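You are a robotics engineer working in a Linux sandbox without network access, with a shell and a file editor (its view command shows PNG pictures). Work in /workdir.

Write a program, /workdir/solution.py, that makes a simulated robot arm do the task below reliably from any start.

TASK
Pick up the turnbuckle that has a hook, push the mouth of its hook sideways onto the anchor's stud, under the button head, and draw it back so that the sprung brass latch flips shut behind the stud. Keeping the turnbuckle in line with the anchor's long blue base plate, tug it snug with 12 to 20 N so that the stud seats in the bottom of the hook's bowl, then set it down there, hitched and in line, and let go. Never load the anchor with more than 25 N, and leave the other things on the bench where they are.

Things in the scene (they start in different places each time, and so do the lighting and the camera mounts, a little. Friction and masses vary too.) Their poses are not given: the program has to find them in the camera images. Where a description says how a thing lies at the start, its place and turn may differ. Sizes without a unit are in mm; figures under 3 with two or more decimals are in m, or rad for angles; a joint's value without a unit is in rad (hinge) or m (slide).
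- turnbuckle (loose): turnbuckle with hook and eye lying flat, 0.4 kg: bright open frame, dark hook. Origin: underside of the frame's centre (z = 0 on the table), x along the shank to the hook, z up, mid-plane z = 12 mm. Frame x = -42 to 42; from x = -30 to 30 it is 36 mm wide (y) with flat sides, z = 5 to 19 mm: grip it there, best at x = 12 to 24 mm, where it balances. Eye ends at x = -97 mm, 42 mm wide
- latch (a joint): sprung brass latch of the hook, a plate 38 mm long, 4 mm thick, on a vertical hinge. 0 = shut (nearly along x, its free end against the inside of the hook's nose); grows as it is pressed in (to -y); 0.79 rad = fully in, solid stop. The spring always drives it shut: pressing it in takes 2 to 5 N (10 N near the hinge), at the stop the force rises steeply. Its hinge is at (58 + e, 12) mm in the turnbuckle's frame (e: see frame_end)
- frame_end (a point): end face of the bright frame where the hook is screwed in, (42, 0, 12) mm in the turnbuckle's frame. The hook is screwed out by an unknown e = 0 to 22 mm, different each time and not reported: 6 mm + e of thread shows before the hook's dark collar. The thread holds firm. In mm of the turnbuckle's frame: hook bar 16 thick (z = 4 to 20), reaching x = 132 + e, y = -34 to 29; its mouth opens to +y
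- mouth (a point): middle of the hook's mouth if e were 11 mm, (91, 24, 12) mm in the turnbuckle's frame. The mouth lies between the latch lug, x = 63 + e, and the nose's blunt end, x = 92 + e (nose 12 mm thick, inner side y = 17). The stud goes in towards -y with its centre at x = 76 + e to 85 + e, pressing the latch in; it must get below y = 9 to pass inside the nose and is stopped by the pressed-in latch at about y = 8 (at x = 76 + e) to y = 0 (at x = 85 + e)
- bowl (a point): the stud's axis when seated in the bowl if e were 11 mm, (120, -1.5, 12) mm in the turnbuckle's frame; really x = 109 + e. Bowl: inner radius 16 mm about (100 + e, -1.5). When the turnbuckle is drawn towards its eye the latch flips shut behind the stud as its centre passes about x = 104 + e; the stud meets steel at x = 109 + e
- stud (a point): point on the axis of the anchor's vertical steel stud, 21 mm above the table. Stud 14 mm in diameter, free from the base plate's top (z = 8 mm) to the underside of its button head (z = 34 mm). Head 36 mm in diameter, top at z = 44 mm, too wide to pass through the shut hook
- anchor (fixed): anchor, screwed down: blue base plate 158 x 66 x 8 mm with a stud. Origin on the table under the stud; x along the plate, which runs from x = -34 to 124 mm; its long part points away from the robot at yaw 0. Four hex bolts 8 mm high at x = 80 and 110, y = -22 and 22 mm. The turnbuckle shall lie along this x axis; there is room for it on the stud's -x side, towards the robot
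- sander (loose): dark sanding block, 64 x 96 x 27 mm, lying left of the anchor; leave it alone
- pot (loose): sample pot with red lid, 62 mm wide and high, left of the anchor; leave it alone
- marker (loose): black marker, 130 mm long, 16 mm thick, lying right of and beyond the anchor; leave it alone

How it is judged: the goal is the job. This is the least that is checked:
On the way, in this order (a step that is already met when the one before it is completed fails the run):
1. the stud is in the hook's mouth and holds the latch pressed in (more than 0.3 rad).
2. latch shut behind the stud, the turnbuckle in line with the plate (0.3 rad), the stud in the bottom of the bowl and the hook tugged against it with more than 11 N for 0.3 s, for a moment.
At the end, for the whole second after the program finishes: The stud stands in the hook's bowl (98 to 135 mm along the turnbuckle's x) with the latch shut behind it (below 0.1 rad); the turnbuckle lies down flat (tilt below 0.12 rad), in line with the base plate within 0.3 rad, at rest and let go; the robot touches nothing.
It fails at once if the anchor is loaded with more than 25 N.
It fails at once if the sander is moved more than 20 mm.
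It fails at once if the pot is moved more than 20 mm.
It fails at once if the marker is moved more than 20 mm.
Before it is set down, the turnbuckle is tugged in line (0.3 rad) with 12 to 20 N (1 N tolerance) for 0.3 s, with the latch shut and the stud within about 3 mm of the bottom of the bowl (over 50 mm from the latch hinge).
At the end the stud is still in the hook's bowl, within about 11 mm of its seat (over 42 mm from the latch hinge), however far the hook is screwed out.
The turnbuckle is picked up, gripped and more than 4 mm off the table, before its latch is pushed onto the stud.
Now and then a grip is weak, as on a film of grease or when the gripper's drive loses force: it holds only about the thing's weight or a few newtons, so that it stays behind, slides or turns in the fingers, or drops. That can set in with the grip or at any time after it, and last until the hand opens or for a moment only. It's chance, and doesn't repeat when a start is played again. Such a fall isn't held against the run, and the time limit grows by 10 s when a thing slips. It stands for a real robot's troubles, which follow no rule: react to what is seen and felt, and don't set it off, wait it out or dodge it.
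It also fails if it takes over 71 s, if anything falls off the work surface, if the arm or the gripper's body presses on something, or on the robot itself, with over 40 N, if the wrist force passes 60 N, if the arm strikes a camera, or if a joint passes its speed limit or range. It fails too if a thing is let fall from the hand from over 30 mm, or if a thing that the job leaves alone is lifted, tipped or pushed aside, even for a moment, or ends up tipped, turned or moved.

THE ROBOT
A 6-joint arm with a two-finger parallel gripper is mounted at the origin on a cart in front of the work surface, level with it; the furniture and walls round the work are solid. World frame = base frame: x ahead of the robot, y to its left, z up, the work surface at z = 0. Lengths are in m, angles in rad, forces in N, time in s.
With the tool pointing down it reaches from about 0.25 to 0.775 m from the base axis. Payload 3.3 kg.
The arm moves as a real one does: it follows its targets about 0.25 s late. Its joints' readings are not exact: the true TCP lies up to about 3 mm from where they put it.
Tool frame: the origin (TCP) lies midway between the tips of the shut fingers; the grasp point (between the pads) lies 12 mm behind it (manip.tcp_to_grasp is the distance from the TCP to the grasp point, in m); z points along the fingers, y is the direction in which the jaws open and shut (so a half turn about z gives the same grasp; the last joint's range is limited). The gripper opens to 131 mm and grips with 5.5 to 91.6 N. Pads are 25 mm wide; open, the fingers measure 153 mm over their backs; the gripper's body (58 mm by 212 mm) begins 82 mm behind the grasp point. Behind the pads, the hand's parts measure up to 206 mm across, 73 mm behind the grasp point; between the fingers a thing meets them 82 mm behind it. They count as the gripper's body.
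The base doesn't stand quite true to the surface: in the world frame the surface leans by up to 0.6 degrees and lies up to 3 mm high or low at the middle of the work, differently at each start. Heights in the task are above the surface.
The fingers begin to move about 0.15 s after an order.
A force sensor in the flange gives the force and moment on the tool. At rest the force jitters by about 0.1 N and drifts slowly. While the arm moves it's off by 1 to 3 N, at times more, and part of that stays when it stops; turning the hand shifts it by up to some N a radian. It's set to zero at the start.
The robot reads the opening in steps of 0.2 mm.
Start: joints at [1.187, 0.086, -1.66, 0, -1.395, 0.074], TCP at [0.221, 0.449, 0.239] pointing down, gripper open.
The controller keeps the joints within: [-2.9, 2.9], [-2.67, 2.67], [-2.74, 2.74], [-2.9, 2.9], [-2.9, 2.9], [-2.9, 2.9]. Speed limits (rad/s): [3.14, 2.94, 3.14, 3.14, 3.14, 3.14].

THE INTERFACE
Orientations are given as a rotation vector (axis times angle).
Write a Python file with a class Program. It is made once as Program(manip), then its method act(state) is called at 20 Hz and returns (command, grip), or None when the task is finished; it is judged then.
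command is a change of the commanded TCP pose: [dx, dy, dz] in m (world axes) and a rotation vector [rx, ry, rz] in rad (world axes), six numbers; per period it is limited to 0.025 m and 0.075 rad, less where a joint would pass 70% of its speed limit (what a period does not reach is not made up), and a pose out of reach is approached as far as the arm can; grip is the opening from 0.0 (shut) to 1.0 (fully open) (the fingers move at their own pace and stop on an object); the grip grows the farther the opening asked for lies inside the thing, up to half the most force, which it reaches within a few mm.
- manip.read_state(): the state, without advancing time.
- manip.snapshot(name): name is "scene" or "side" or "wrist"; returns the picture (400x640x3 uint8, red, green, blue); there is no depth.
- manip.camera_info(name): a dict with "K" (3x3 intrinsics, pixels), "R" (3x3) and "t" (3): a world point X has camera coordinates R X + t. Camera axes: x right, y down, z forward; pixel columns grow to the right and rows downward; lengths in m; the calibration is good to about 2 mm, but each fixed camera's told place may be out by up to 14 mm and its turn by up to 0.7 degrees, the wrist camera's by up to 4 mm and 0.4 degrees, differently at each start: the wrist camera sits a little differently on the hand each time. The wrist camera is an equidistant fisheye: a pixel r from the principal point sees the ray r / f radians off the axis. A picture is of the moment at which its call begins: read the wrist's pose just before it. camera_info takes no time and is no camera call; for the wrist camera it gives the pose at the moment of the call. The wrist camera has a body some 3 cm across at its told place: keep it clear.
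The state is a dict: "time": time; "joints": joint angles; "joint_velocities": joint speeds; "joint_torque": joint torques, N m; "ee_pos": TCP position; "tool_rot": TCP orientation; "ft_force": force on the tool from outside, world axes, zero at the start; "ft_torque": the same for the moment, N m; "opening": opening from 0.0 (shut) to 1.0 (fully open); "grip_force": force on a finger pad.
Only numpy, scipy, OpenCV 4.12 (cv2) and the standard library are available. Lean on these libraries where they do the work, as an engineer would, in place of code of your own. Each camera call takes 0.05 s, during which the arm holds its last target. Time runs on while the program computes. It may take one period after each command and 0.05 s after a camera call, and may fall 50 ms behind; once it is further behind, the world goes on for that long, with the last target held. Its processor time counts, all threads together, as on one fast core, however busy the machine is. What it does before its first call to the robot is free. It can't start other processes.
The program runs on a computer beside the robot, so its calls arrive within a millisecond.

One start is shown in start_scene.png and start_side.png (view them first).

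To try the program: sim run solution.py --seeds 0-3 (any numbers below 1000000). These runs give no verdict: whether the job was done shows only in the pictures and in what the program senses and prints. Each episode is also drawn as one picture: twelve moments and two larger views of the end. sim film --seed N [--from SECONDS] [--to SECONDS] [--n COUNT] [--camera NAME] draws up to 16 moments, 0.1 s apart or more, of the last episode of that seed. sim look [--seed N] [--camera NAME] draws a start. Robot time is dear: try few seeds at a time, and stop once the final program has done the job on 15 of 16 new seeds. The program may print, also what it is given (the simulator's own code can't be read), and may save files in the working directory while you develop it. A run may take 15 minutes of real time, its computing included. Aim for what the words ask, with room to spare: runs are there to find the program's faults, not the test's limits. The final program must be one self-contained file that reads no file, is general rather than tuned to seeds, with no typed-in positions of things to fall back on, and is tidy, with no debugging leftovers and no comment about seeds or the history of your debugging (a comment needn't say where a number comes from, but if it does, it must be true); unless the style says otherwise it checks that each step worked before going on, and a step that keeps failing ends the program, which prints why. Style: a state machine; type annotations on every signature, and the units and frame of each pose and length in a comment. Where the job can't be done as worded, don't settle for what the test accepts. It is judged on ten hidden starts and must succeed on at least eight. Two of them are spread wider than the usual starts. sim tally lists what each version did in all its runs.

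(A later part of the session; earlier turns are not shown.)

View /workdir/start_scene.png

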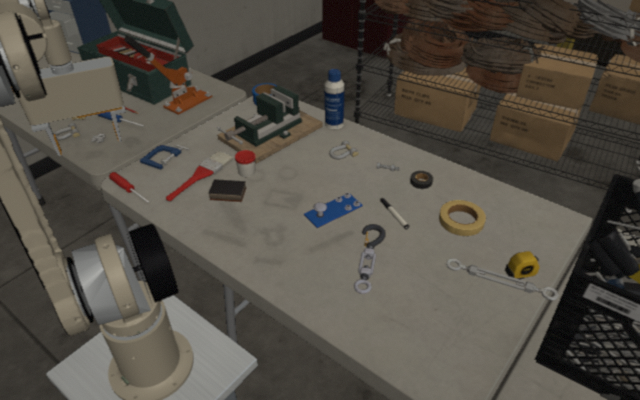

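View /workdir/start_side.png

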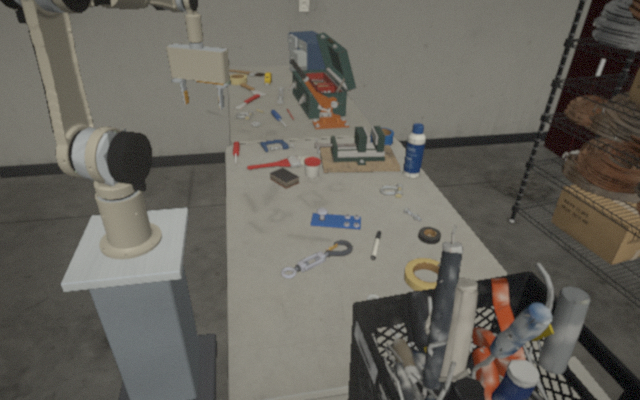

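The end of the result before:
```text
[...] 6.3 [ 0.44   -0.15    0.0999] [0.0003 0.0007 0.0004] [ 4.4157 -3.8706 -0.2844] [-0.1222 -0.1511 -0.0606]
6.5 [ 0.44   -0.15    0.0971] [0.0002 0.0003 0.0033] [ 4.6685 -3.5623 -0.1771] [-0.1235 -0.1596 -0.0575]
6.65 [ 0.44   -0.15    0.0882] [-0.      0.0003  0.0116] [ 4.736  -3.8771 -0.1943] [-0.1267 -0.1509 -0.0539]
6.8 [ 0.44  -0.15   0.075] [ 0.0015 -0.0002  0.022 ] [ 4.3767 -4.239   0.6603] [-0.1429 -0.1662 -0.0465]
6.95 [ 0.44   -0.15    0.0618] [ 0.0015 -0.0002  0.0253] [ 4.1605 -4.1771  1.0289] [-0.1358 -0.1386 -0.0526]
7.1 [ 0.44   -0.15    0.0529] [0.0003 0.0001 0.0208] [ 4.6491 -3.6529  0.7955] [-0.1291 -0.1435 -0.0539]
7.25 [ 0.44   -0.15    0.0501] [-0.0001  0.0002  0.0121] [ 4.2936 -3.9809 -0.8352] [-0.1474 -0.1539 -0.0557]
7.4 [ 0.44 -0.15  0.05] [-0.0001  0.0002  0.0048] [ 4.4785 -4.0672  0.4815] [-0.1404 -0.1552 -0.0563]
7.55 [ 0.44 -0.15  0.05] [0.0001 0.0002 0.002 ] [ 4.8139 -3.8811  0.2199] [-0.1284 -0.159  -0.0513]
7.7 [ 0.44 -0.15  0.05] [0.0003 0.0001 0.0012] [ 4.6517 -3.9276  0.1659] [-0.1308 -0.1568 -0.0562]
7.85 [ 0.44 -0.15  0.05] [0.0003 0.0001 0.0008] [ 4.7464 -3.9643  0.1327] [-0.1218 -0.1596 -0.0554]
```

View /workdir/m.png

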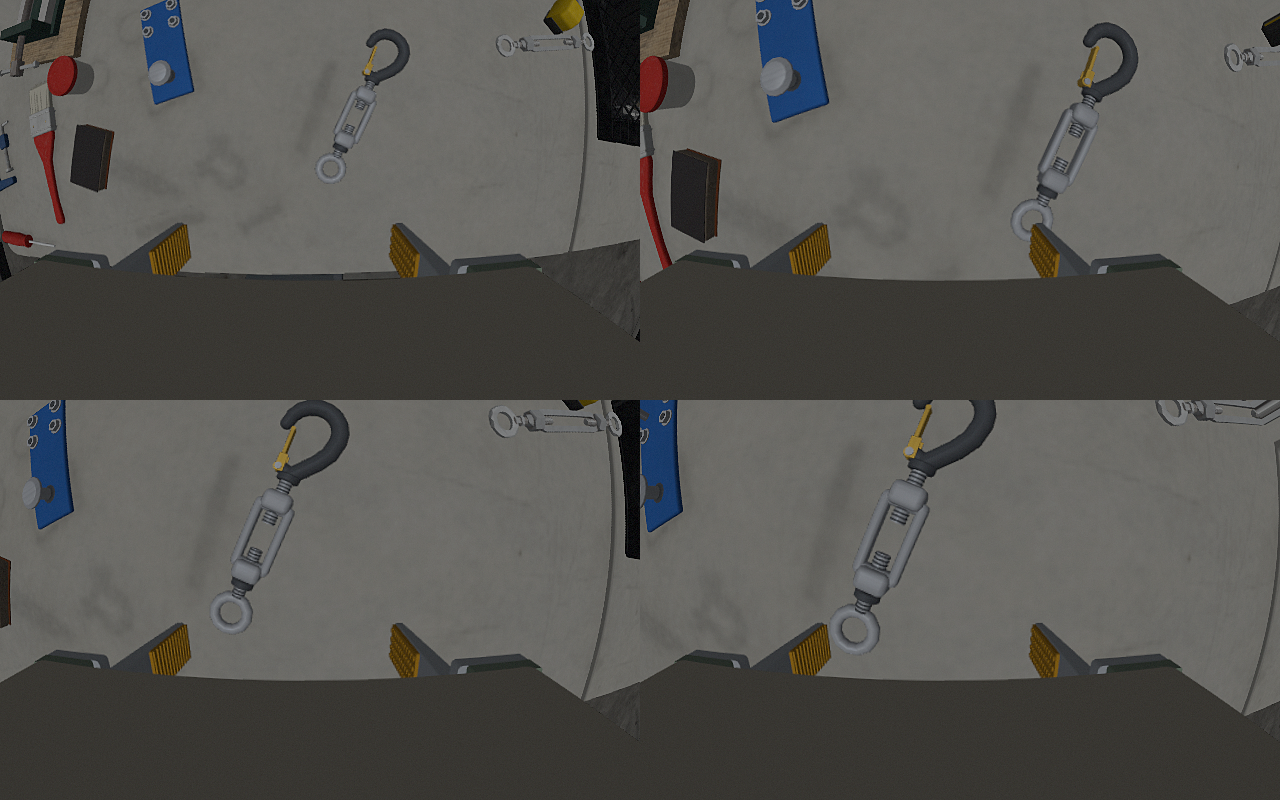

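```bash
cd /workdir; cat > util.py <<'E'
import numpy as np, cv2, pickle
np.set_printoptions(precision=4,suppress=True,linewidth=200)
def proj(c,X,fish=True):
    P=X@np.array(c['R']).T+c['t']; K=c['K']
    if fish:
        r=np.hypot(P[...,0],P[...,1])+1e-12; s=np.arctan2(r,P[...,2])/r
    else: s=1/P[...,2]
    return np.stack([K[0,0]*P[...,0]*s+K[0,2],K[1,1]*P[...,1]*s+K[1,2]],-1)
def unproj(c,uv,z):
    K=c['K']; a=(np.array(uv,float)-K[:2,2])/K[0,0]; th=np.linalg.norm(a); d=np.r_[a/th*np.sin(th),np.cos(th)]
    R=np.array(c['R']); o=-R.T@c['t']; d=R.T@d; return o+d*(z-o[2])/d[2]
def rect(c,im,o,yaw,xr,yr,z,res,fish=True):
    xs=np.arange(xr[0],xr[1],res); ys=np.arange(yr[1],yr[0],-res); x,y=np.meshgrid(xs,ys)
    X=np.stack([o[0]+np.cos(yaw)*x-np.sin(yaw)*y,o[1]+np.sin(yaw)*x+np.cos(yaw)*y,0*x+z],-1)
    uv=proj(c,X,fish).astype(np.float32); return cv2.remap(im,uv[...,0],uv[...,1],cv2.INTER_CUBIC)
def grid(im,xr,yr,res):
    im=im.copy()
    for x in np.arange(np.ceil(xr[0]*100),xr[1]*100):
        u=int(round((x/100-xr[0])/res)); im[:,u]=(im[:,u]*0.6+np.array([0,100,0])).astype(np.uint8); cv2.putText(im,str(int(x*10)),(u,12),0,0.35,(255,255,255))
    for y in np.arange(np.ceil(yr[0]*100),yr[1]*100):
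        v=int(round((yr[1]-y/100)/res))
        if v<len(im): im[v]=(im[v]*0.6+np.array([0,100,0])).astype(np.uint8); cv2.putText(im,str(int(y*10)),(0,v),0,0.35,(255,255,255))
    return im
E
python3 -c "
from util import *
sh,log=pickle.load(open('data/p1_0.pkl','rb'))
w=[s for s in sh if s[0]=='wrist']
n,st,c,im=w[2]
a=unproj(c,(232,212),0.012); b=unproj(c,(277,102),0.012); o=unproj(c,(262,138),0.012); yaw=np.arctan2(*(b-a)[1::-1]); print(a,b,o,yaw)
out=[]
xr=(-0.105,0.165);yr=(-0.045,0.045)
for n,st,c,im in w[1:]:
    out.append(grid(cv2.convertScaleAbs(rect(c,im,o,yaw,xr,yr,0.012,0.0002),alpha=1.5),xr,yr,0.0002))
cv2.imwrite('m.png',np.vstack(out)[...,::-1])
print(unproj(w[1][2],(135,77),0.044))
cv2.imwrite('m2.png',cv2.resize(w[1][3][:140,80:220,::-1],None,fx=6,fy=6,interpolation=cv2.INTER_CUBIC))
"
```

View /workdir/m.png

View /workdir/m2.png

```text
[ 0.4323 -0.0911  0.012 ] [ 0.5316 -0.1355  0.012 ] [ 0.5    -0.1219  0.012 ] -0.42048659549352463
[0.5706 0.1363 0.044 ]
```

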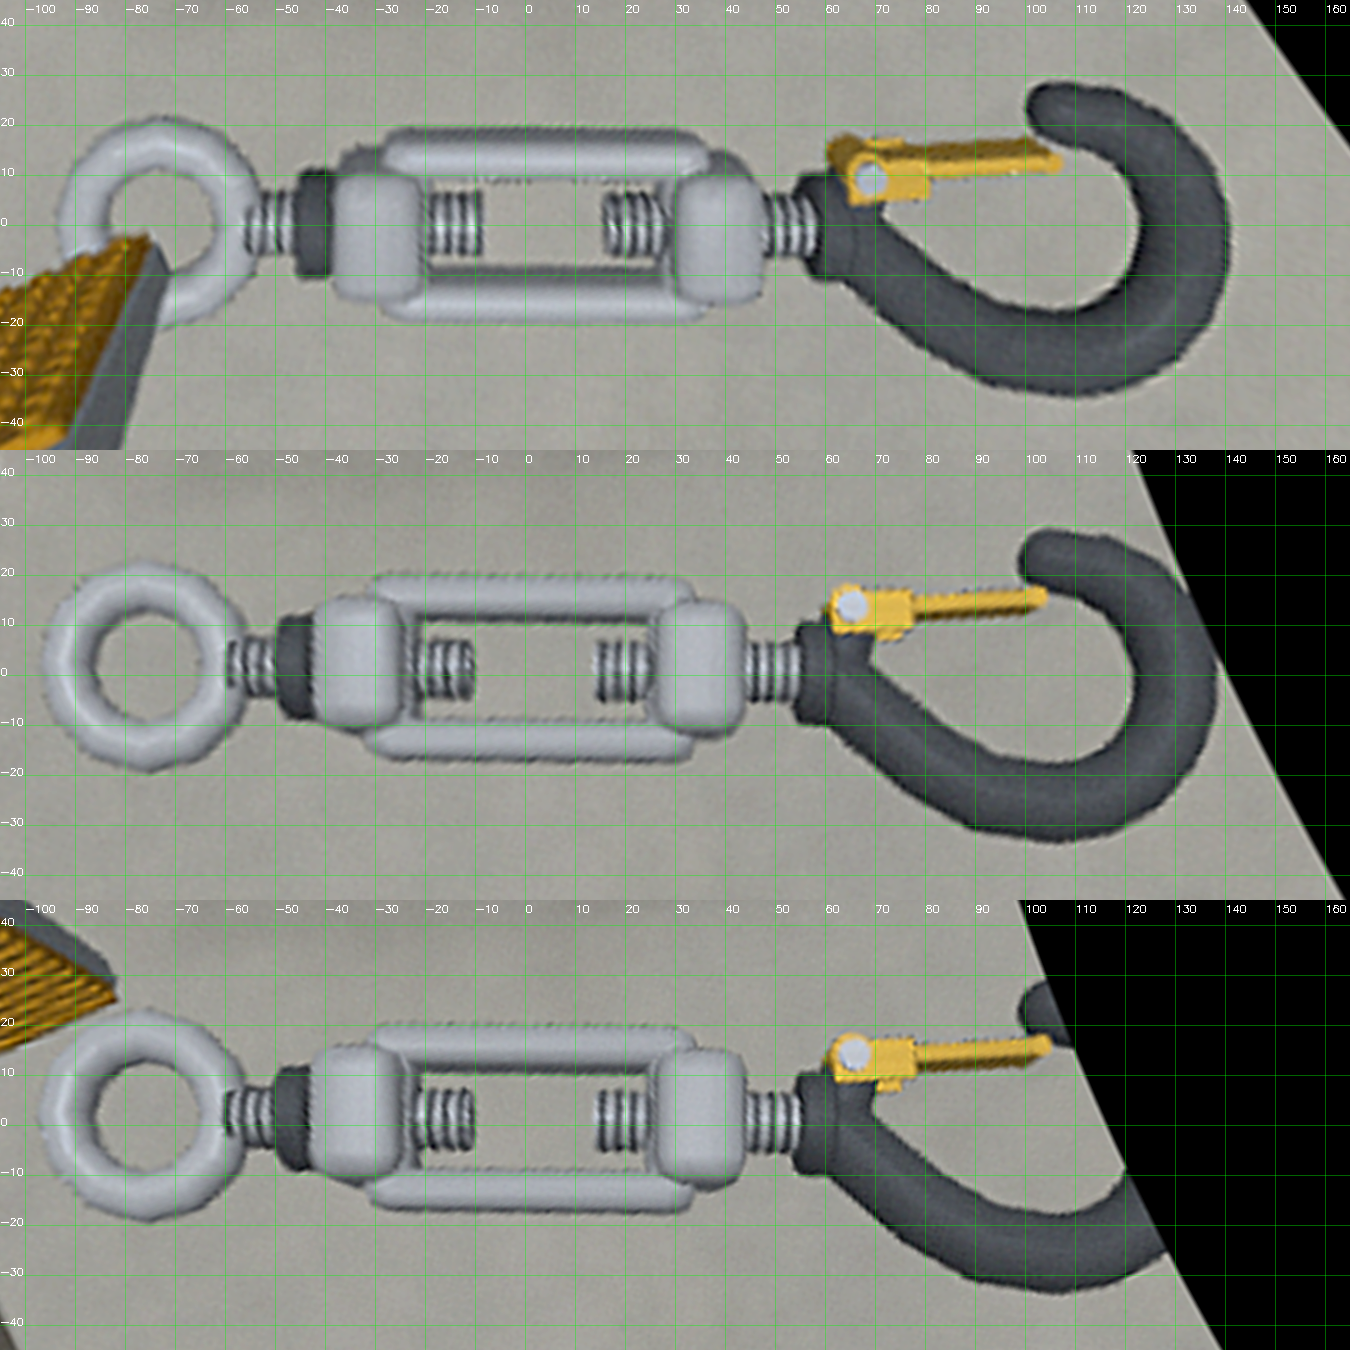

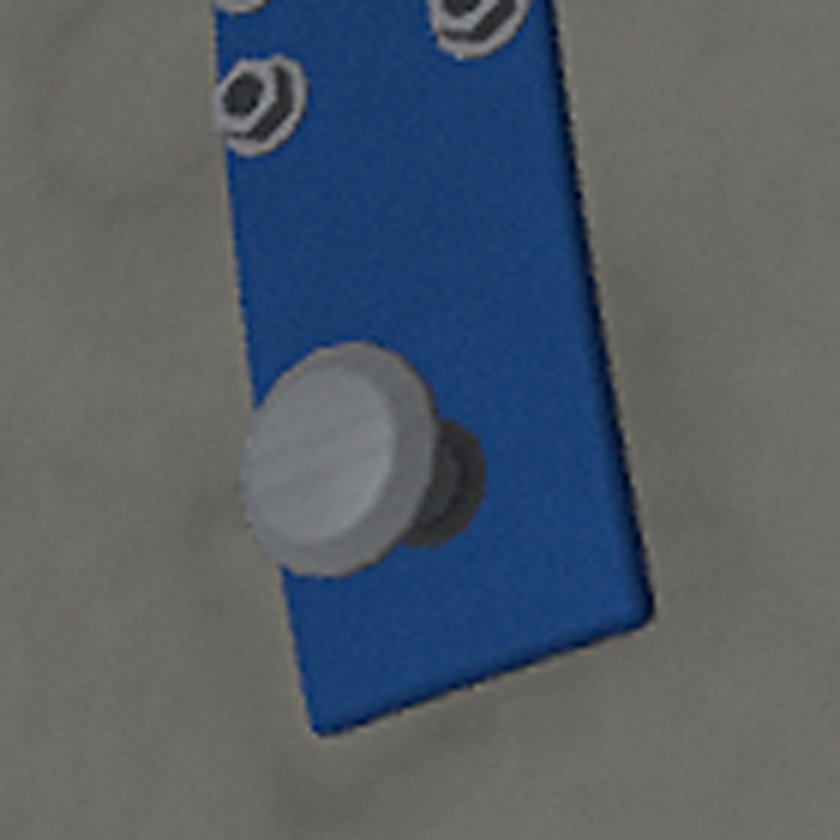

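```bash
cd /workdir; cat > part_vision.py <<'E'
"""Hitch the hook turnbuckle to the anchor's stud, tug it snug and set it down.

The wrist camera finds both parts by fitting their outlines to its pictures. The hook is
steered by its place relative to the stud in one and the same picture, so that errors of the
camera mount and of the joint readings cancel. The force sensor finds the table, guards the
moves and regulates the tug.

Lengths are in m, angles in rad, forces in N and times in s, unless a comment says otherwise.
Frames:
  world   the robot's base: x ahead, y left, z up.
  tool    at the TCP: z along the fingers, y along the jaws; the camera is on its +x side.
  hook    the turnbuckle's frame moved along x by the screw-out e, so that the hook's shape
          does not depend on e: x towards the hook, mouth to +y, z = 0 at the underside.
  anchor  on the table under the stud: x along the base plate, z up.
"""

from __future__ import annotations

from collections import Counter
from collections.abc import Callable, Generator
from dataclasses import dataclass
from enum import Enum, auto
from typing import Any

import cv2
import numpy as np
from scipy.interpolate import CubicSpline
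from scipy.optimize import least_squares
from scipy.spatial.transform import Rotation

Array = np.ndarray
MM = 1e-3  # m
UP = np.array([0.0, 0.0, 1.0])

# The turnbuckle. Points and radii in m, hook frame.
MID_PLANE = 12 * MM  # height of the hook's middle
HOOK_BAR = MM * np.array([  # x, y and radius along the bar, from the collar to the nose
    [62.0, -6.5, 8.0], [72.0, -15.5, 8.0], [84.0, -22.5, 8.0], [100.0, -25.5, 8.0],
    [117.0, -18.5, 8.0], [124.0, -1.5, 8.0], [117.0, 15.0, 7.3], [107.0, 21.5, 6.5],
    [98.0, 23.0, 6.0]])
COLLAR_X = MM * np.array([48.0, 55.0])  # from, to
COLLAR_RADIUS = 10.5 * MM
LATCH_HINGE = MM * np.array([58.0, 12.0, 12.0])
LATCH_LENGTH = 38 * MM
LATCH_SHUT_HEADING = 0.07  # rad from the hook frame's x axis
NUT_X = -45.5 * MM  # middle of the dark lock nut at the eye's end, if e = 0
EYE_X = -97 * MM  # end of the eye, if e = 0
MAX_SCREW_OUT = 22 * MM
FRAME_WIDTH = 36 * MM

# The anchor. Lengths in m, anchor frame.
PLATE_X = MM * np.array([-34.0, 124.0])  # from, to
PLATE_WIDTH = 66 * MM
PLATE_TOP = 8 * MM
HEAD_RADIUS = 18 * MM
HEAD_Z = 37.5 * MM  # middle of the head's rim


# ---------------------------------------------------------------------------- geometry

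@dataclass(frozen=True)
class Pose:
    """A frame's origin (m) and orientation in its parent frame."""

    pos: Array
    rot: Rotation

    @staticmethod
    def level(x: float, y: float, z: float, yaw: float) -> Pose:
        """An upright frame at x, y, z (m), turned by yaw (rad)."""
        return Pose(np.array([x, y, z]), Rotation.from_rotvec(yaw * UP))

    @property
    def yaw(self) -> float:
        """Heading (rad) of the frame's x axis in the parent frame."""
        matrix = self.rot.as_matrix()
        return float(np.arctan2(matrix[1, 0], matrix[0, 0]))

    def __matmul__(self, child: Pose) -> Pose:
        return Pose(self.apply(child.pos), self.rot * child.rot)

    def inv(self) -> Pose:
        return Pose(-self.rot.inv().apply(self.pos), self.rot.inv())

    def apply(self, points: Array) -> Array:
        """Points (m) of this frame in the parent frame."""
        return points @ self.rot.as_matrix().T + self.pos

    def shifted(self, offset: Array) -> Pose:
        """The same pose moved by an offset (m, parent frame)."""
        return Pose(self.pos + offset, self.rot)

    def towards(self, other: Pose, share: float) -> Pose:
        """The pose that lies a share (0 to 1) of the way to another."""
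        turn = (other.rot * self.rot.inv()).as_rotvec()
        return Pose(self.pos + share * (other.pos - self.pos),
                    Rotation.from_rotvec(share * turn) * self.rot)


def unit(vectors: Array) -> Array:
    return vectors / np.linalg.norm(vectors, axis=-1, keepdims=True)


def bar_samples(count: int) -> tuple[Array, Array]:
    """Rows of x, y, radius (m, hook frame) along the hook's bar, and its unit tangents."""
    arc = np.r_[0.0, np.cumsum(np.linalg.norm(np.diff(HOOK_BAR[:, :2], axis=0), axis=1))]
    spline = CubicSpline(arc, HOOK_BAR)
    along = np.linspace(0.0, arc[-1], count)
    return spline(along), unit(spline(along, 1)[:, :2])


# An outline has one row per edge point of a part, in m and in the part's frame:
# x, y, z of the centre of the edge's rounding, x, y of the outward normal, the rounding's
# radius, and half the height of the upright wall at that point.

def hook_outline() -> Array:
    """Both sides of the bar, the nose's round end and the collar's free side."""
    bar, tangents = bar_samples(44)
    rows = [[x, y, MID_PLANE, -side * ty, side * tx, radius, 0.0]
            for (x, y, radius), (tx, ty) in zip(bar, tangents) for side in (-1, 1)]
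    x, y, radius = HOOK_BAR[-1]
    rows += [[x, y, MID_PLANE, np.cos(a), np.sin(a), radius, 0.0] for a in (2.0, 2.4, 2.8, 3.2)]
    rows += [[x, 0.0, MID_PLANE, 0.0, -1.0, COLLAR_RADIUS, 0.0] for x in (50 * MM, 53 * MM)]
    return np.array(rows)


def anchor_outline() -> Array:
    """The four sides of the base plate, and the rim of the button head."""
    rounding = 1.5 * MM
    z, wall = PLATE_TOP / 2, PLATE_TOP / 2 - rounding
    rows = [[x, side * (PLATE_WIDTH / 2 - rounding), z, 0.0, side, rounding, wall]
            for x in np.linspace(-29, 65, 24) * MM for side in (-1, 1)]
    rows += [[x - side * rounding, y, z, side, 0.0, rounding, wall]
             for y in np.linspace(-28, 28, 14) * MM for x, side in zip(PLATE_X, (-1, 1))]
    rows += [[0.0, 0.0, HEAD_Z, np.cos(a), np.sin(a), 0.0, 3 * MM]
             for a in np.linspace(0, 2 * np.pi, 24, endpoint=False)]
    outline = np.array(rows)
    outline[-24:, :2] = HEAD_RADIUS * outline[-24:, 3:5]
    outline[-24:, 3:5] *= 1
    return outline


HOOK_OUTLINE = hook_outline()
ANCHOR_OUTLINE = anchor_outline()
E
python3 - <<'E'
import sys; sys.path.insert(0,'/workdir')
from util import *
sh,log=pickle.load(open('/workdir/data/p1_0.pkl','rb'))
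w=[s for s in sh if s[0]=='wrist']
im=w[2][3]
print(im[30,325:360]); print(im[50,20:80:2]); print(im[45:60,286]);print(im[170:190,243])
E
```

```text
[[106 105 102]
 [109 108 103]
 [107 107 102]
 [109 106 102]
 [112 110 105]
 [108 107 102]
 [ 28  31  35]
 [ 36  40  44]
 [ 43  47  51]
 [ 47  48  52]
 [ 49  51  55]
 [ 51  53  56]
 [ 49  54  58]
 [ 52  56  58]
 [ 55  57  60]
 [ 56  58  62]
 [ 50  55  56]
 [ 50  52  53]
 [ 47  52  55]
 [ 48  47  52]
 [ 43  44  50]
 [ 42  46  47]
 [ 29  31  35]
 [ 52  54  52]
 [ 89  88  86]
 [112 110 106]
 [109 109 103]
 [109 105 100]
 [108 107 102]
 [109 108 103]
 [108 106 102]
 [108 106 100]
 [109 108 103]
 [108 109 103]
 [107 107 102]]
[[104 102  99]
 [102 102  98]
 [100 101  96]
 [ 99  98  94]
 [100  97  91]
 [  8  48 102]
 [ 12  53 104]
 [ 22  57 105]
 [ 22  58 105]
 [ 27  61 107]
 [ 28  61 109]
 [ 22  59 104]
 [ 25  60 108]
 [ 23  57 105]
 [ 22  58 105]
 [ 28  58 105]
 [ 30  62 107]
 [ 26  60 106]
 [ 25  58 105]
 [ 26  59 105]
 [ 27  60 106]
 [ 31  62 108]
 [ 12  38  69]
 [  0  11  39]
 [109 107 100]
 [105 104  99]
 [103 103  99]
 [106 104 101]
 [103 101  97]
 [104 101  98]]
[[147 121  53]
 [146 121  52]
 [145 120  52]
 [131 108  46]
 [113  91  36]
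 [ 91  73  30]
 [ 58  45  12]
 [ 39  30   3]
 [ 79  62  30]
 [137 112  51]
 [159 132  56]
 [148 123  50]
 [142 117  50]
 [141 115  49]
 [142 118  53]]
[[121 123 129]
 [120 125 130]
 [117 121 125]
 [116 120 125]
 [117 119 125]
 [114 115 120]
 [111 115 119]
 [112 114 118]
 [108 110 115]
 [104 107 111]
 [ 94  95 100]
 [ 66  67  71]
 [ 24  24  26]
 [ 49  49  55]
 [ 51  52  58]
 [ 51  53  57]
 [ 46  51  54]
 [ 50  53  55]
 [ 43  45  50]
 [ 38  42  45]]
```

```bash
cd /workdir; python3 - <<'E'
s=open('part_vision.py').read()
s=s.replace('''    rows += [[0.0, 0.0, HEAD_Z, np.cos(a), np.sin(a), 0.0, 3 * MM]
             for a in np.linspace(0, 2 * np.pi, 24, endpoint=False)]
    outline = np.array(rows)
    outline[-24:, :2] = HEAD_RADIUS * outline[-24:, 3:5]
    outline[-24:, 3:5] *= 1
    return outline
''','''    return np.array(rows)


def head_outline() -> Array:
    """The rim of the stud's button head."""
    return np.array([[HEAD_RADIUS * np.cos(a), HEAD_RADIUS * np.sin(a), HEAD_Z,
                      np.cos(a), np.sin(a), 0.0, HEAD_HALF_RIM]
                     for a in np.linspace(0, 2 * np.pi, 32, endpoint=False)])
''').replace('''def anchor_outline() -> Array:
    """The four sides of the base plate, and the rim of the button head."""''','''def plate_outline() -> Array:
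    """The four sides of the base plate, leaving out the stretch beside the bolts."""''').replace('''ANCHOR_OUTLINE = anchor_outline()
''','''PLATE_OUTLINE = plate_outline()
HEAD_OUTLINE = head_outline()
''').replace('''HEAD_Z = 37.5 * MM  # middle of the head's rim
''','''HEAD_Z = 37 * MM  # middle of the head's rim
HEAD_HALF_RIM = 2.5 * MM  # half the rim's height
''')
s+='''

# ---------------------------------------------------------------------------- perception

class Picture:
    """A wrist camera picture, with the camera's and the tool's poses at its moment."""

    def __init__(self, image: Array, camera: dict[str, Array], tool: Pose) -> None:
        self.tool = tool  # world frame
        self.intrinsics = np.asarray(camera["K"])
        self.rotation, self.translation = np.asarray(camera["R"]), np.asarray(camera["t"])
        self.eye = -self.rotation.T @ self.translation  # m, world frame
        red, green, blue = cv2.split(cv2.GaussianBlur(image.astype(np.float32), (0, 0), 0.7))
        value = cv2.max(cv2.max(red, green), blue)
        self.value = value / max(float(np.median(value[:220:4, 160:480:4])), 1.0)  # bench = 1
        self.blueness = (blue - red) / (value + 10)  # plate > 0, brass < 0
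        self.darkness = -self.value

    def project(self, points: Array) -> Array:
        """Pixels (column, row) of points (m, world frame) in the equidistant fisheye."""
        local = points @ self.rotation.T + self.translation
        off_axis = np.hypot(local[..., :1], local[..., 1:2]) + 1e-12
        angles = local[..., :2] * np.arctan2(off_axis, local[..., 2:]) / off_axis
        return angles * np.diag(self.intrinsics)[:2] + self.intrinsics[:2, 2]

    @staticmethod
    def read(channel: Array, pixels: Array) -> Array:
        """A channel at a 2-D grid of pixels; NaN outside the picture and on the hand's body."""
        return cv2.remap(channel[:HAND_ROW], pixels.astype(np.float32), None, cv2.INTER_LINEAR,
                         borderMode=cv2.BORDER_CONSTANT, borderValue=np.nan)

    def sample(self, channel: Array, points: Array) -> Array:
        """A channel at a 2-D grid of points (m, world frame)."""
        return self.read(channel, self.project(points))

    def behind_head(self, points: Array, anchor: Pose) -> Array:
        """Which points (m, world frame) the stud's head hides, or nearly hides."""
        head = anchor.apply(HEAD_Z * UP)
        rays = points - self.eye
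        crossing = self.eye + rays * (head[2] - self.eye[2]) / rays[..., 2:]
        return np.linalg.norm(crossing - head, axis=-1) < HEAD_RADIUS + 3 * MM


def grid(xs: Array, ys: Array, z: float) -> Array:
    """Points (m) at height z, indexed by y, then x."""
    x, y = np.meshgrid(xs, ys)
    return np.stack([x, y, np.full_like(x, z)], axis=-1)


def silhouette(outline: Array, pose: Pose, eye: Array) -> tuple[Array, Array]:
    """Where an outline at a pose shows from an eye: points (m) and normals, all world frame."""
    centres = pose.apply(outline[:, :3])
    tangents = pose.rot.apply(np.c_[-outline[:, 4], outline[:, 3], np.zeros(len(outline))])
    normals = unit(np.cross(centres - eye, tangents))
    points = centres + outline[:, 5:6] * normals
    points[:, 2] += outline[:, 6] * np.sign(normals[:, 2])
    return points, normals


@dataclass(frozen=True)
class Edges:
    """An outline, and the channel that falls by at least `step` per pixel on leaving it."""

    outline: Array
    channel: Array
    step: float


def match_edges(picture: Picture, edges: Edges, pose: Pose, reach: int) -> tuple[Array, ...]:
    """Search `reach` pixels to each side of an outline at a pose (world frame).

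    Returns, for the outline's points that are in view: the points (m, part's frame), the
    pixel normals, the pixels of the edges found, and whether an edge was found.
    """
    points, normals = silhouette(edges.outline, pose, picture.eye)
    pixels = picture.project(points)
    across = unit(picture.project(points + MM * normals) - pixels)
    offsets = np.arange(-reach - 1, reach + 1.25, 0.5)
    profiles = picture.read(edges.channel, pixels[:, None] + offsets[:, None] * across[:, None])
    seen = np.isfinite(profiles).all(axis=1)
    falls = np.nan_to_num(profiles[:, :-2] - profiles[:, 2:])
    rows, best = np.arange(len(falls)), falls[:, 1:-1].argmax(axis=1) + 1
    before, peak, after = (falls[rows, best + i] for i in (-1, 0, 1))
    fraction = 0.5 * (after - before) / np.maximum(2 * peak - before - after, 1e-6)
    found = pixels + (offsets[best + 1] + 0.5 * np.clip(fraction, -1, 1))[:, None] * across
    return pose.inv().apply(points)[seen], across[seen], found[seen], peak[seen] > edges.step


def fit_pose(picture: Picture, parts: list[Edges], guess: Pose,
             reaches: tuple[int, ...]) -> tuple[Pose, float]:
    """Fit x, y, z and yaw of a part (world frame); also the share of its outline that fits."""
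    def moved(change: Array) -> Pose:  # x, y, z in mm and yaw in 0.01 rad
        return Pose(guess.pos + MM * change[:3],
                    Rotation.from_rotvec(0.01 * change[3] * UP) * guess.rot)

    def misfit(change: Array) -> Array:  # pixels; the last entries hold weakly to the guess
        gaps = picture.project(moved(change).apply(points[hit])) - found[hit]
        return np.r_[np.sum(gaps * across[hit], axis=1), 0.02 * change]

    change, share = np.zeros(4), 0.0
    for reach in reaches:
        matches = [match_edges(picture, edges, moved(change), reach) for edges in parts]
        points, across, found, hit = (np.concatenate(column) for column in zip(*matches))
        if hit.sum() < 20:
            return guess, 0.0
        fit = least_squares(misfit, change, loss="cauchy", f_scale=0.15 * reach + 0.2,
                            ftol=1e-3, max_nfev=12)
        change, share = fit.x, float(np.sum(np.abs(fit.fun[:-4]) < 1.0) / len(hit))
    return moved(change), share


def fit_hook(picture: Picture, guess: Pose, anchor: Pose, reaches: tuple[int, ...]) -> Pose | None:
    """The hook frame near a guess, or None if it isn't there. All poses in the world frame."""
    points, _ = silhouette(HOOK_OUTLINE, guess, picture.eye)
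    outline = HOOK_OUTLINE[~picture.behind_head(points, anchor)]
    hook, share = fit_pose(picture, [Edges(outline, picture.darkness, 0.06)], guess, reaches)
    return hook if share > 0.65 else None


def fit_anchor(picture: Picture, guess: Pose, reaches: tuple[int, ...]) -> Pose | None:
    """The anchor frame near a guess, or None if it isn't there. Poses in the world frame."""
    parts = [Edges(PLATE_OUTLINE, picture.blueness, 0.12),
             Edges(HEAD_OUTLINE, -picture.blueness, 0.12)]
    anchor, share = fit_pose(picture, parts, guess, reaches)
    return anchor if share > 0.4 else None


def find_anchor(picture: Picture) -> Pose | None:
    """Search the bench for a blue patch of the base plate's size. World frame."""
    points = grid(MAP_X, MAP_Y, PLATE_TOP / 2)
    blue = picture.sample(picture.blueness, points) > 0.35
    contours, _ = cv2.findContours(blue.astype(np.uint8), cv2.RETR_EXTERNAL, cv2.CHAIN_APPROX_NONE)
    for contour in sorted(contours, key=cv2.contourArea, reverse=True):
        corners = cv2.boxPoints(cv2.minAreaRect(contour)) * MAP_CELL + points[0, 0, :2]
        short, long = sorted(np.diff(corners[:3], axis=0), key=np.linalg.norm)
        if (abs(np.linalg.norm(short) - PLATE_WIDTH) > 12 * MM
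                or abs(np.linalg.norm(long) - np.ptp(PLATE_X)) > 20 * MM):
            continue
        middle = corners.mean(axis=0)
        axis = unit(long) * np.sign(long @ middle)  # the long part points away from the robot
        guess = Pose.level(*(middle - PLATE_X.mean() * axis), 0.0, np.arctan2(axis[1], axis[0]))
        anchor = fit_anchor(picture, guess, WIDE_SEARCH)
        if anchor is not None:
            return anchor
    return None


def hook_template(yaw: float) -> Array:
    """Top view of the hook at a yaw (rad), centred on TEMPLATE_CENTRE: dark and brass layers."""
    fine, half = 4, 26  # drawn at 4 times the map's resolution; 26 map cells to each side
    size = (2 * half + 1) * fine
    layers = np.zeros((2, size, size), np.float32)
    turn = Rotation.from_rotvec(yaw * UP).as_matrix()[:2, :2]

    def stroke(layer: int, start: Array, end: Array, width: float) -> None:  # m, hook frame
        ends = (np.array([start, end]) - TEMPLATE_CENTRE[:2]) @ turn.T * fine / MAP_CELL + size / 2
        cv2.line(layers[layer], *ends.astype(int).tolist(), 1.0, round(width * fine / MAP_CELL))

    bar, _ = bar_samples(20)
    for start, end in zip(bar, bar[1:]):
        stroke(0, start[:2], end[:2], 2 * start[2])
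    stroke(0, np.array([COLLAR_X.mean(), 0.0]), bar[0, :2], 16 * MM)
    stroke(1, LATCH_HINGE[:2], latch_points(0.0)[-1, :2], 6 * MM)
    return cv2.resize(cv2.merge(list(layers)), None, fx=1 / fine, fy=1 / fine,
                      interpolation=cv2.INTER_AREA)


def find_hook(picture: Picture, anchor: Pose) -> Pose | None:
    """Search the bench for the dark hook with its brass latch. Poses in the world frame."""
    points = grid(MAP_X, MAP_Y, anchor.pos[2] + MID_PLANE)
    pixels = picture.project(points)
    dark = np.clip(2.5 * (0.9 - picture.read(picture.value, pixels)), 0, 1)
    brass = np.clip(-3 * (picture.read(picture.blueness, pixels) + 0.25), 0, 1)
    top_view = np.nan_to_num(cv2.merge([dark, brass]))
    candidates = []
    for yaw in np.linspace(-np.pi, np.pi, 30, endpoint=False):
        template = hook_template(yaw)
        _, score, _, (column, row) = cv2.minMaxLoc(
            cv2.matchTemplate(top_view, template, cv2.TM_CCOEFF_NORMED))
        half = len(template) // 2
        centre = Pose.level(*points[row + half, column + half], yaw)
        candidates.append((score, Pose(centre.apply(-TEMPLATE_CENTRE), centre.rot)))
    for _, guess in sorted(candidates, key=lambda candidate: -candidate[0])[:5]:
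        hook = fit_hook(picture, guess, anchor, WIDE_SEARCH)
        if hook is not None:
            return hook
    return None


def measure_screw_out(picture: Picture, hook: Pose) -> float | None:
    """The screw-out e (m), from how far behind the hook (world frame) the dark lock nut lies."""
    screw_outs = np.arange(-4 * MM, MAX_SCREW_OUT + 4 * MM, 0.5 * MM)
    flanks = np.array([-8.0, -7.0, 7.0, 8.0]) * MM

    def brightness(offset: float) -> Array:  # of the flanks, offset (m) from the nut's middle
        points = hook.apply(grid(NUT_X + offset - screw_outs, flanks, 18 * MM))
        return picture.sample(picture.value, points).mean(axis=0)

    contrast = (np.mean([brightness(offset * MM) for offset in (-6, -5, 5, 6)], axis=0)
                - np.mean([brightness(offset * MM) for offset in (-2, -1, 0, 1, 2)], axis=0))
    if not np.isfinite(contrast).all() or contrast.max() < 0.15:
        return None
    return float(np.clip(screw_outs[contrast.argmax()], 0.0, MAX_SCREW_OUT))


def latch_points(angle: float) -> Array:
    """Points (m, hook frame) along the latch when it is pressed in by an angle (rad)."""
    heading = LATCH_SHUT_HEADING - angle
    along = np.linspace(12 * MM, LATCH_LENGTH, 14)[:, None]
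    return LATCH_HINGE + along * np.array([np.cos(heading), np.sin(heading), 0.0])


def measure_latch(picture: Picture, hook: Pose, anchor: Pose) -> float | None:
    """How far the latch is pressed in (rad), or None if it is hidden. Poses: world frame."""
    angles = np.arange(-0.15, 0.85, 0.02)
    points = hook.apply(np.array([latch_points(angle) for angle in angles]))
    brass = picture.sample(picture.blueness, points) < -0.3
    votes = np.sum(brass & ~picture.behind_head(points, anchor), axis=1)
    return float(angles[votes >= 0.8 * votes.max()].mean()) if votes.max() >= 3 else None
'''
s=s.replace('''

# ---------------------------------------------------------------------------- geometry''','''
# Perception.
HAND_ROW = 272  # the hand's body fills the wrist picture below this pixel row
MAP_CELL = 2.5 * MM  # of the top view in which the parts are searched for
MAP_X = np.arange(0.22, 0.86, MAP_CELL)  # m, world frame
MAP_Y = np.arange(-0.50, 0.45, MAP_CELL)  # m, world frame
TEMPLATE_CENTRE = MM * np.array([90.0, 0.0, 12.0])  # m, hook frame
WIDE_SEARCH = (10, 6, 3, 2)  # pixels searched to each side of an outline, pass by pass
NEAR_SEARCH = (4, 2)


# ---------------------------------------------------------------------------- geometry''')
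open('part_vision.py','w').write(s)
E
cat > vtest.py <<'E'
from util import *
from part_vision import *
import time
def pic(s):
    n,st,c,im=s
    p=Picture(im,c,Pose(st['ee_pos'],Rotation.from_rotvec(st['tool_rot']))); p.im=im; return p
def draw(p,items,sc=2):
    im=cv2.resize(cv2.convertScaleAbs(p.im[:290,:,::-1],alpha=1.4),None,fx=sc,fy=sc,interpolation=cv2.INTER_CUBIC)
    for o,pose in items:
        if pose is None: continue
        for u in p.project(silhouette(o,pose,p.eye)[0]): cv2.circle(im,tuple(np.round((u+.5)*sc-.5).astype(int).tolist()),1,(0,0,255),-1)
    return im
def f(p): return None if p is None else (p.pos*1e3,round(p.yaw,4))
if __name__=='__main__':
    sh,log=pickle.load(open('data/p1_0.pkl','rb'))
    w=[pic(s) for s in sh if s[0]=='wrist']
    t=time.time(); a=find_anchor(w[0]); print(f(a),time.time()-t)
    t=time.time(); h=find_hook(w[0],a); print(f(h),time.time()-t)
    out=[]
    for p in w:
        t=time.time(); hh=fit_hook(p,h,a,WIDE_SEARCH); aa=fit_anchor(p,a,WIDE_SEARCH); print(f(hh),f(aa),time.time()-t, hh and measure_screw_out(p,hh), hh and measure_latch(p,hh,a))
        out.append(draw(p,[(HOOK_OUTLINE,hh or h),(PLATE_OUTLINE,aa),(HEAD_OUTLINE,aa)]))
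    cv2.imwrite('m.png',np.vstack(out[:3]))
E
python3 vtest.py
```

```text
(array([573.1521, 143.5694,  -5.2575]), 0.2078) 0.017967700958251953
(array([ 507.2435, -124.0586,   -2.3076]), -0.4246) 0.23792195320129395
(array([ 507.2544, -124.0815,   -2.3336]), -0.4246) (array([573.1524, 143.5758,  -5.2679]), 0.2077) 0.014241933822631836 0.0045000000000000005 0.009999999999999926
(array([ 507.5413, -126.4178,   -1.6636]), -0.4189) (array([573.0979, 142.1276,  -4.0606]), 0.2105) 0.016056060791015625 0.0045000000000000005 -6.938893903907228e-17
(array([ 506.1984, -123.5996,   -1.0237]), -0.429) (array([571.2765, 143.8665,   0.2757]), 0.2039) 0.016702651977539062 0.0055 -0.02000000000000006
(array([ 506.3542, -123.5574,   -0.6567]), -0.4318) (array([571.6134, 146.155 ,  -1.0363]), 0.2065) 0.019479036331176758 0.0055 -0.010000000000000064
```

View /workdir/m.png

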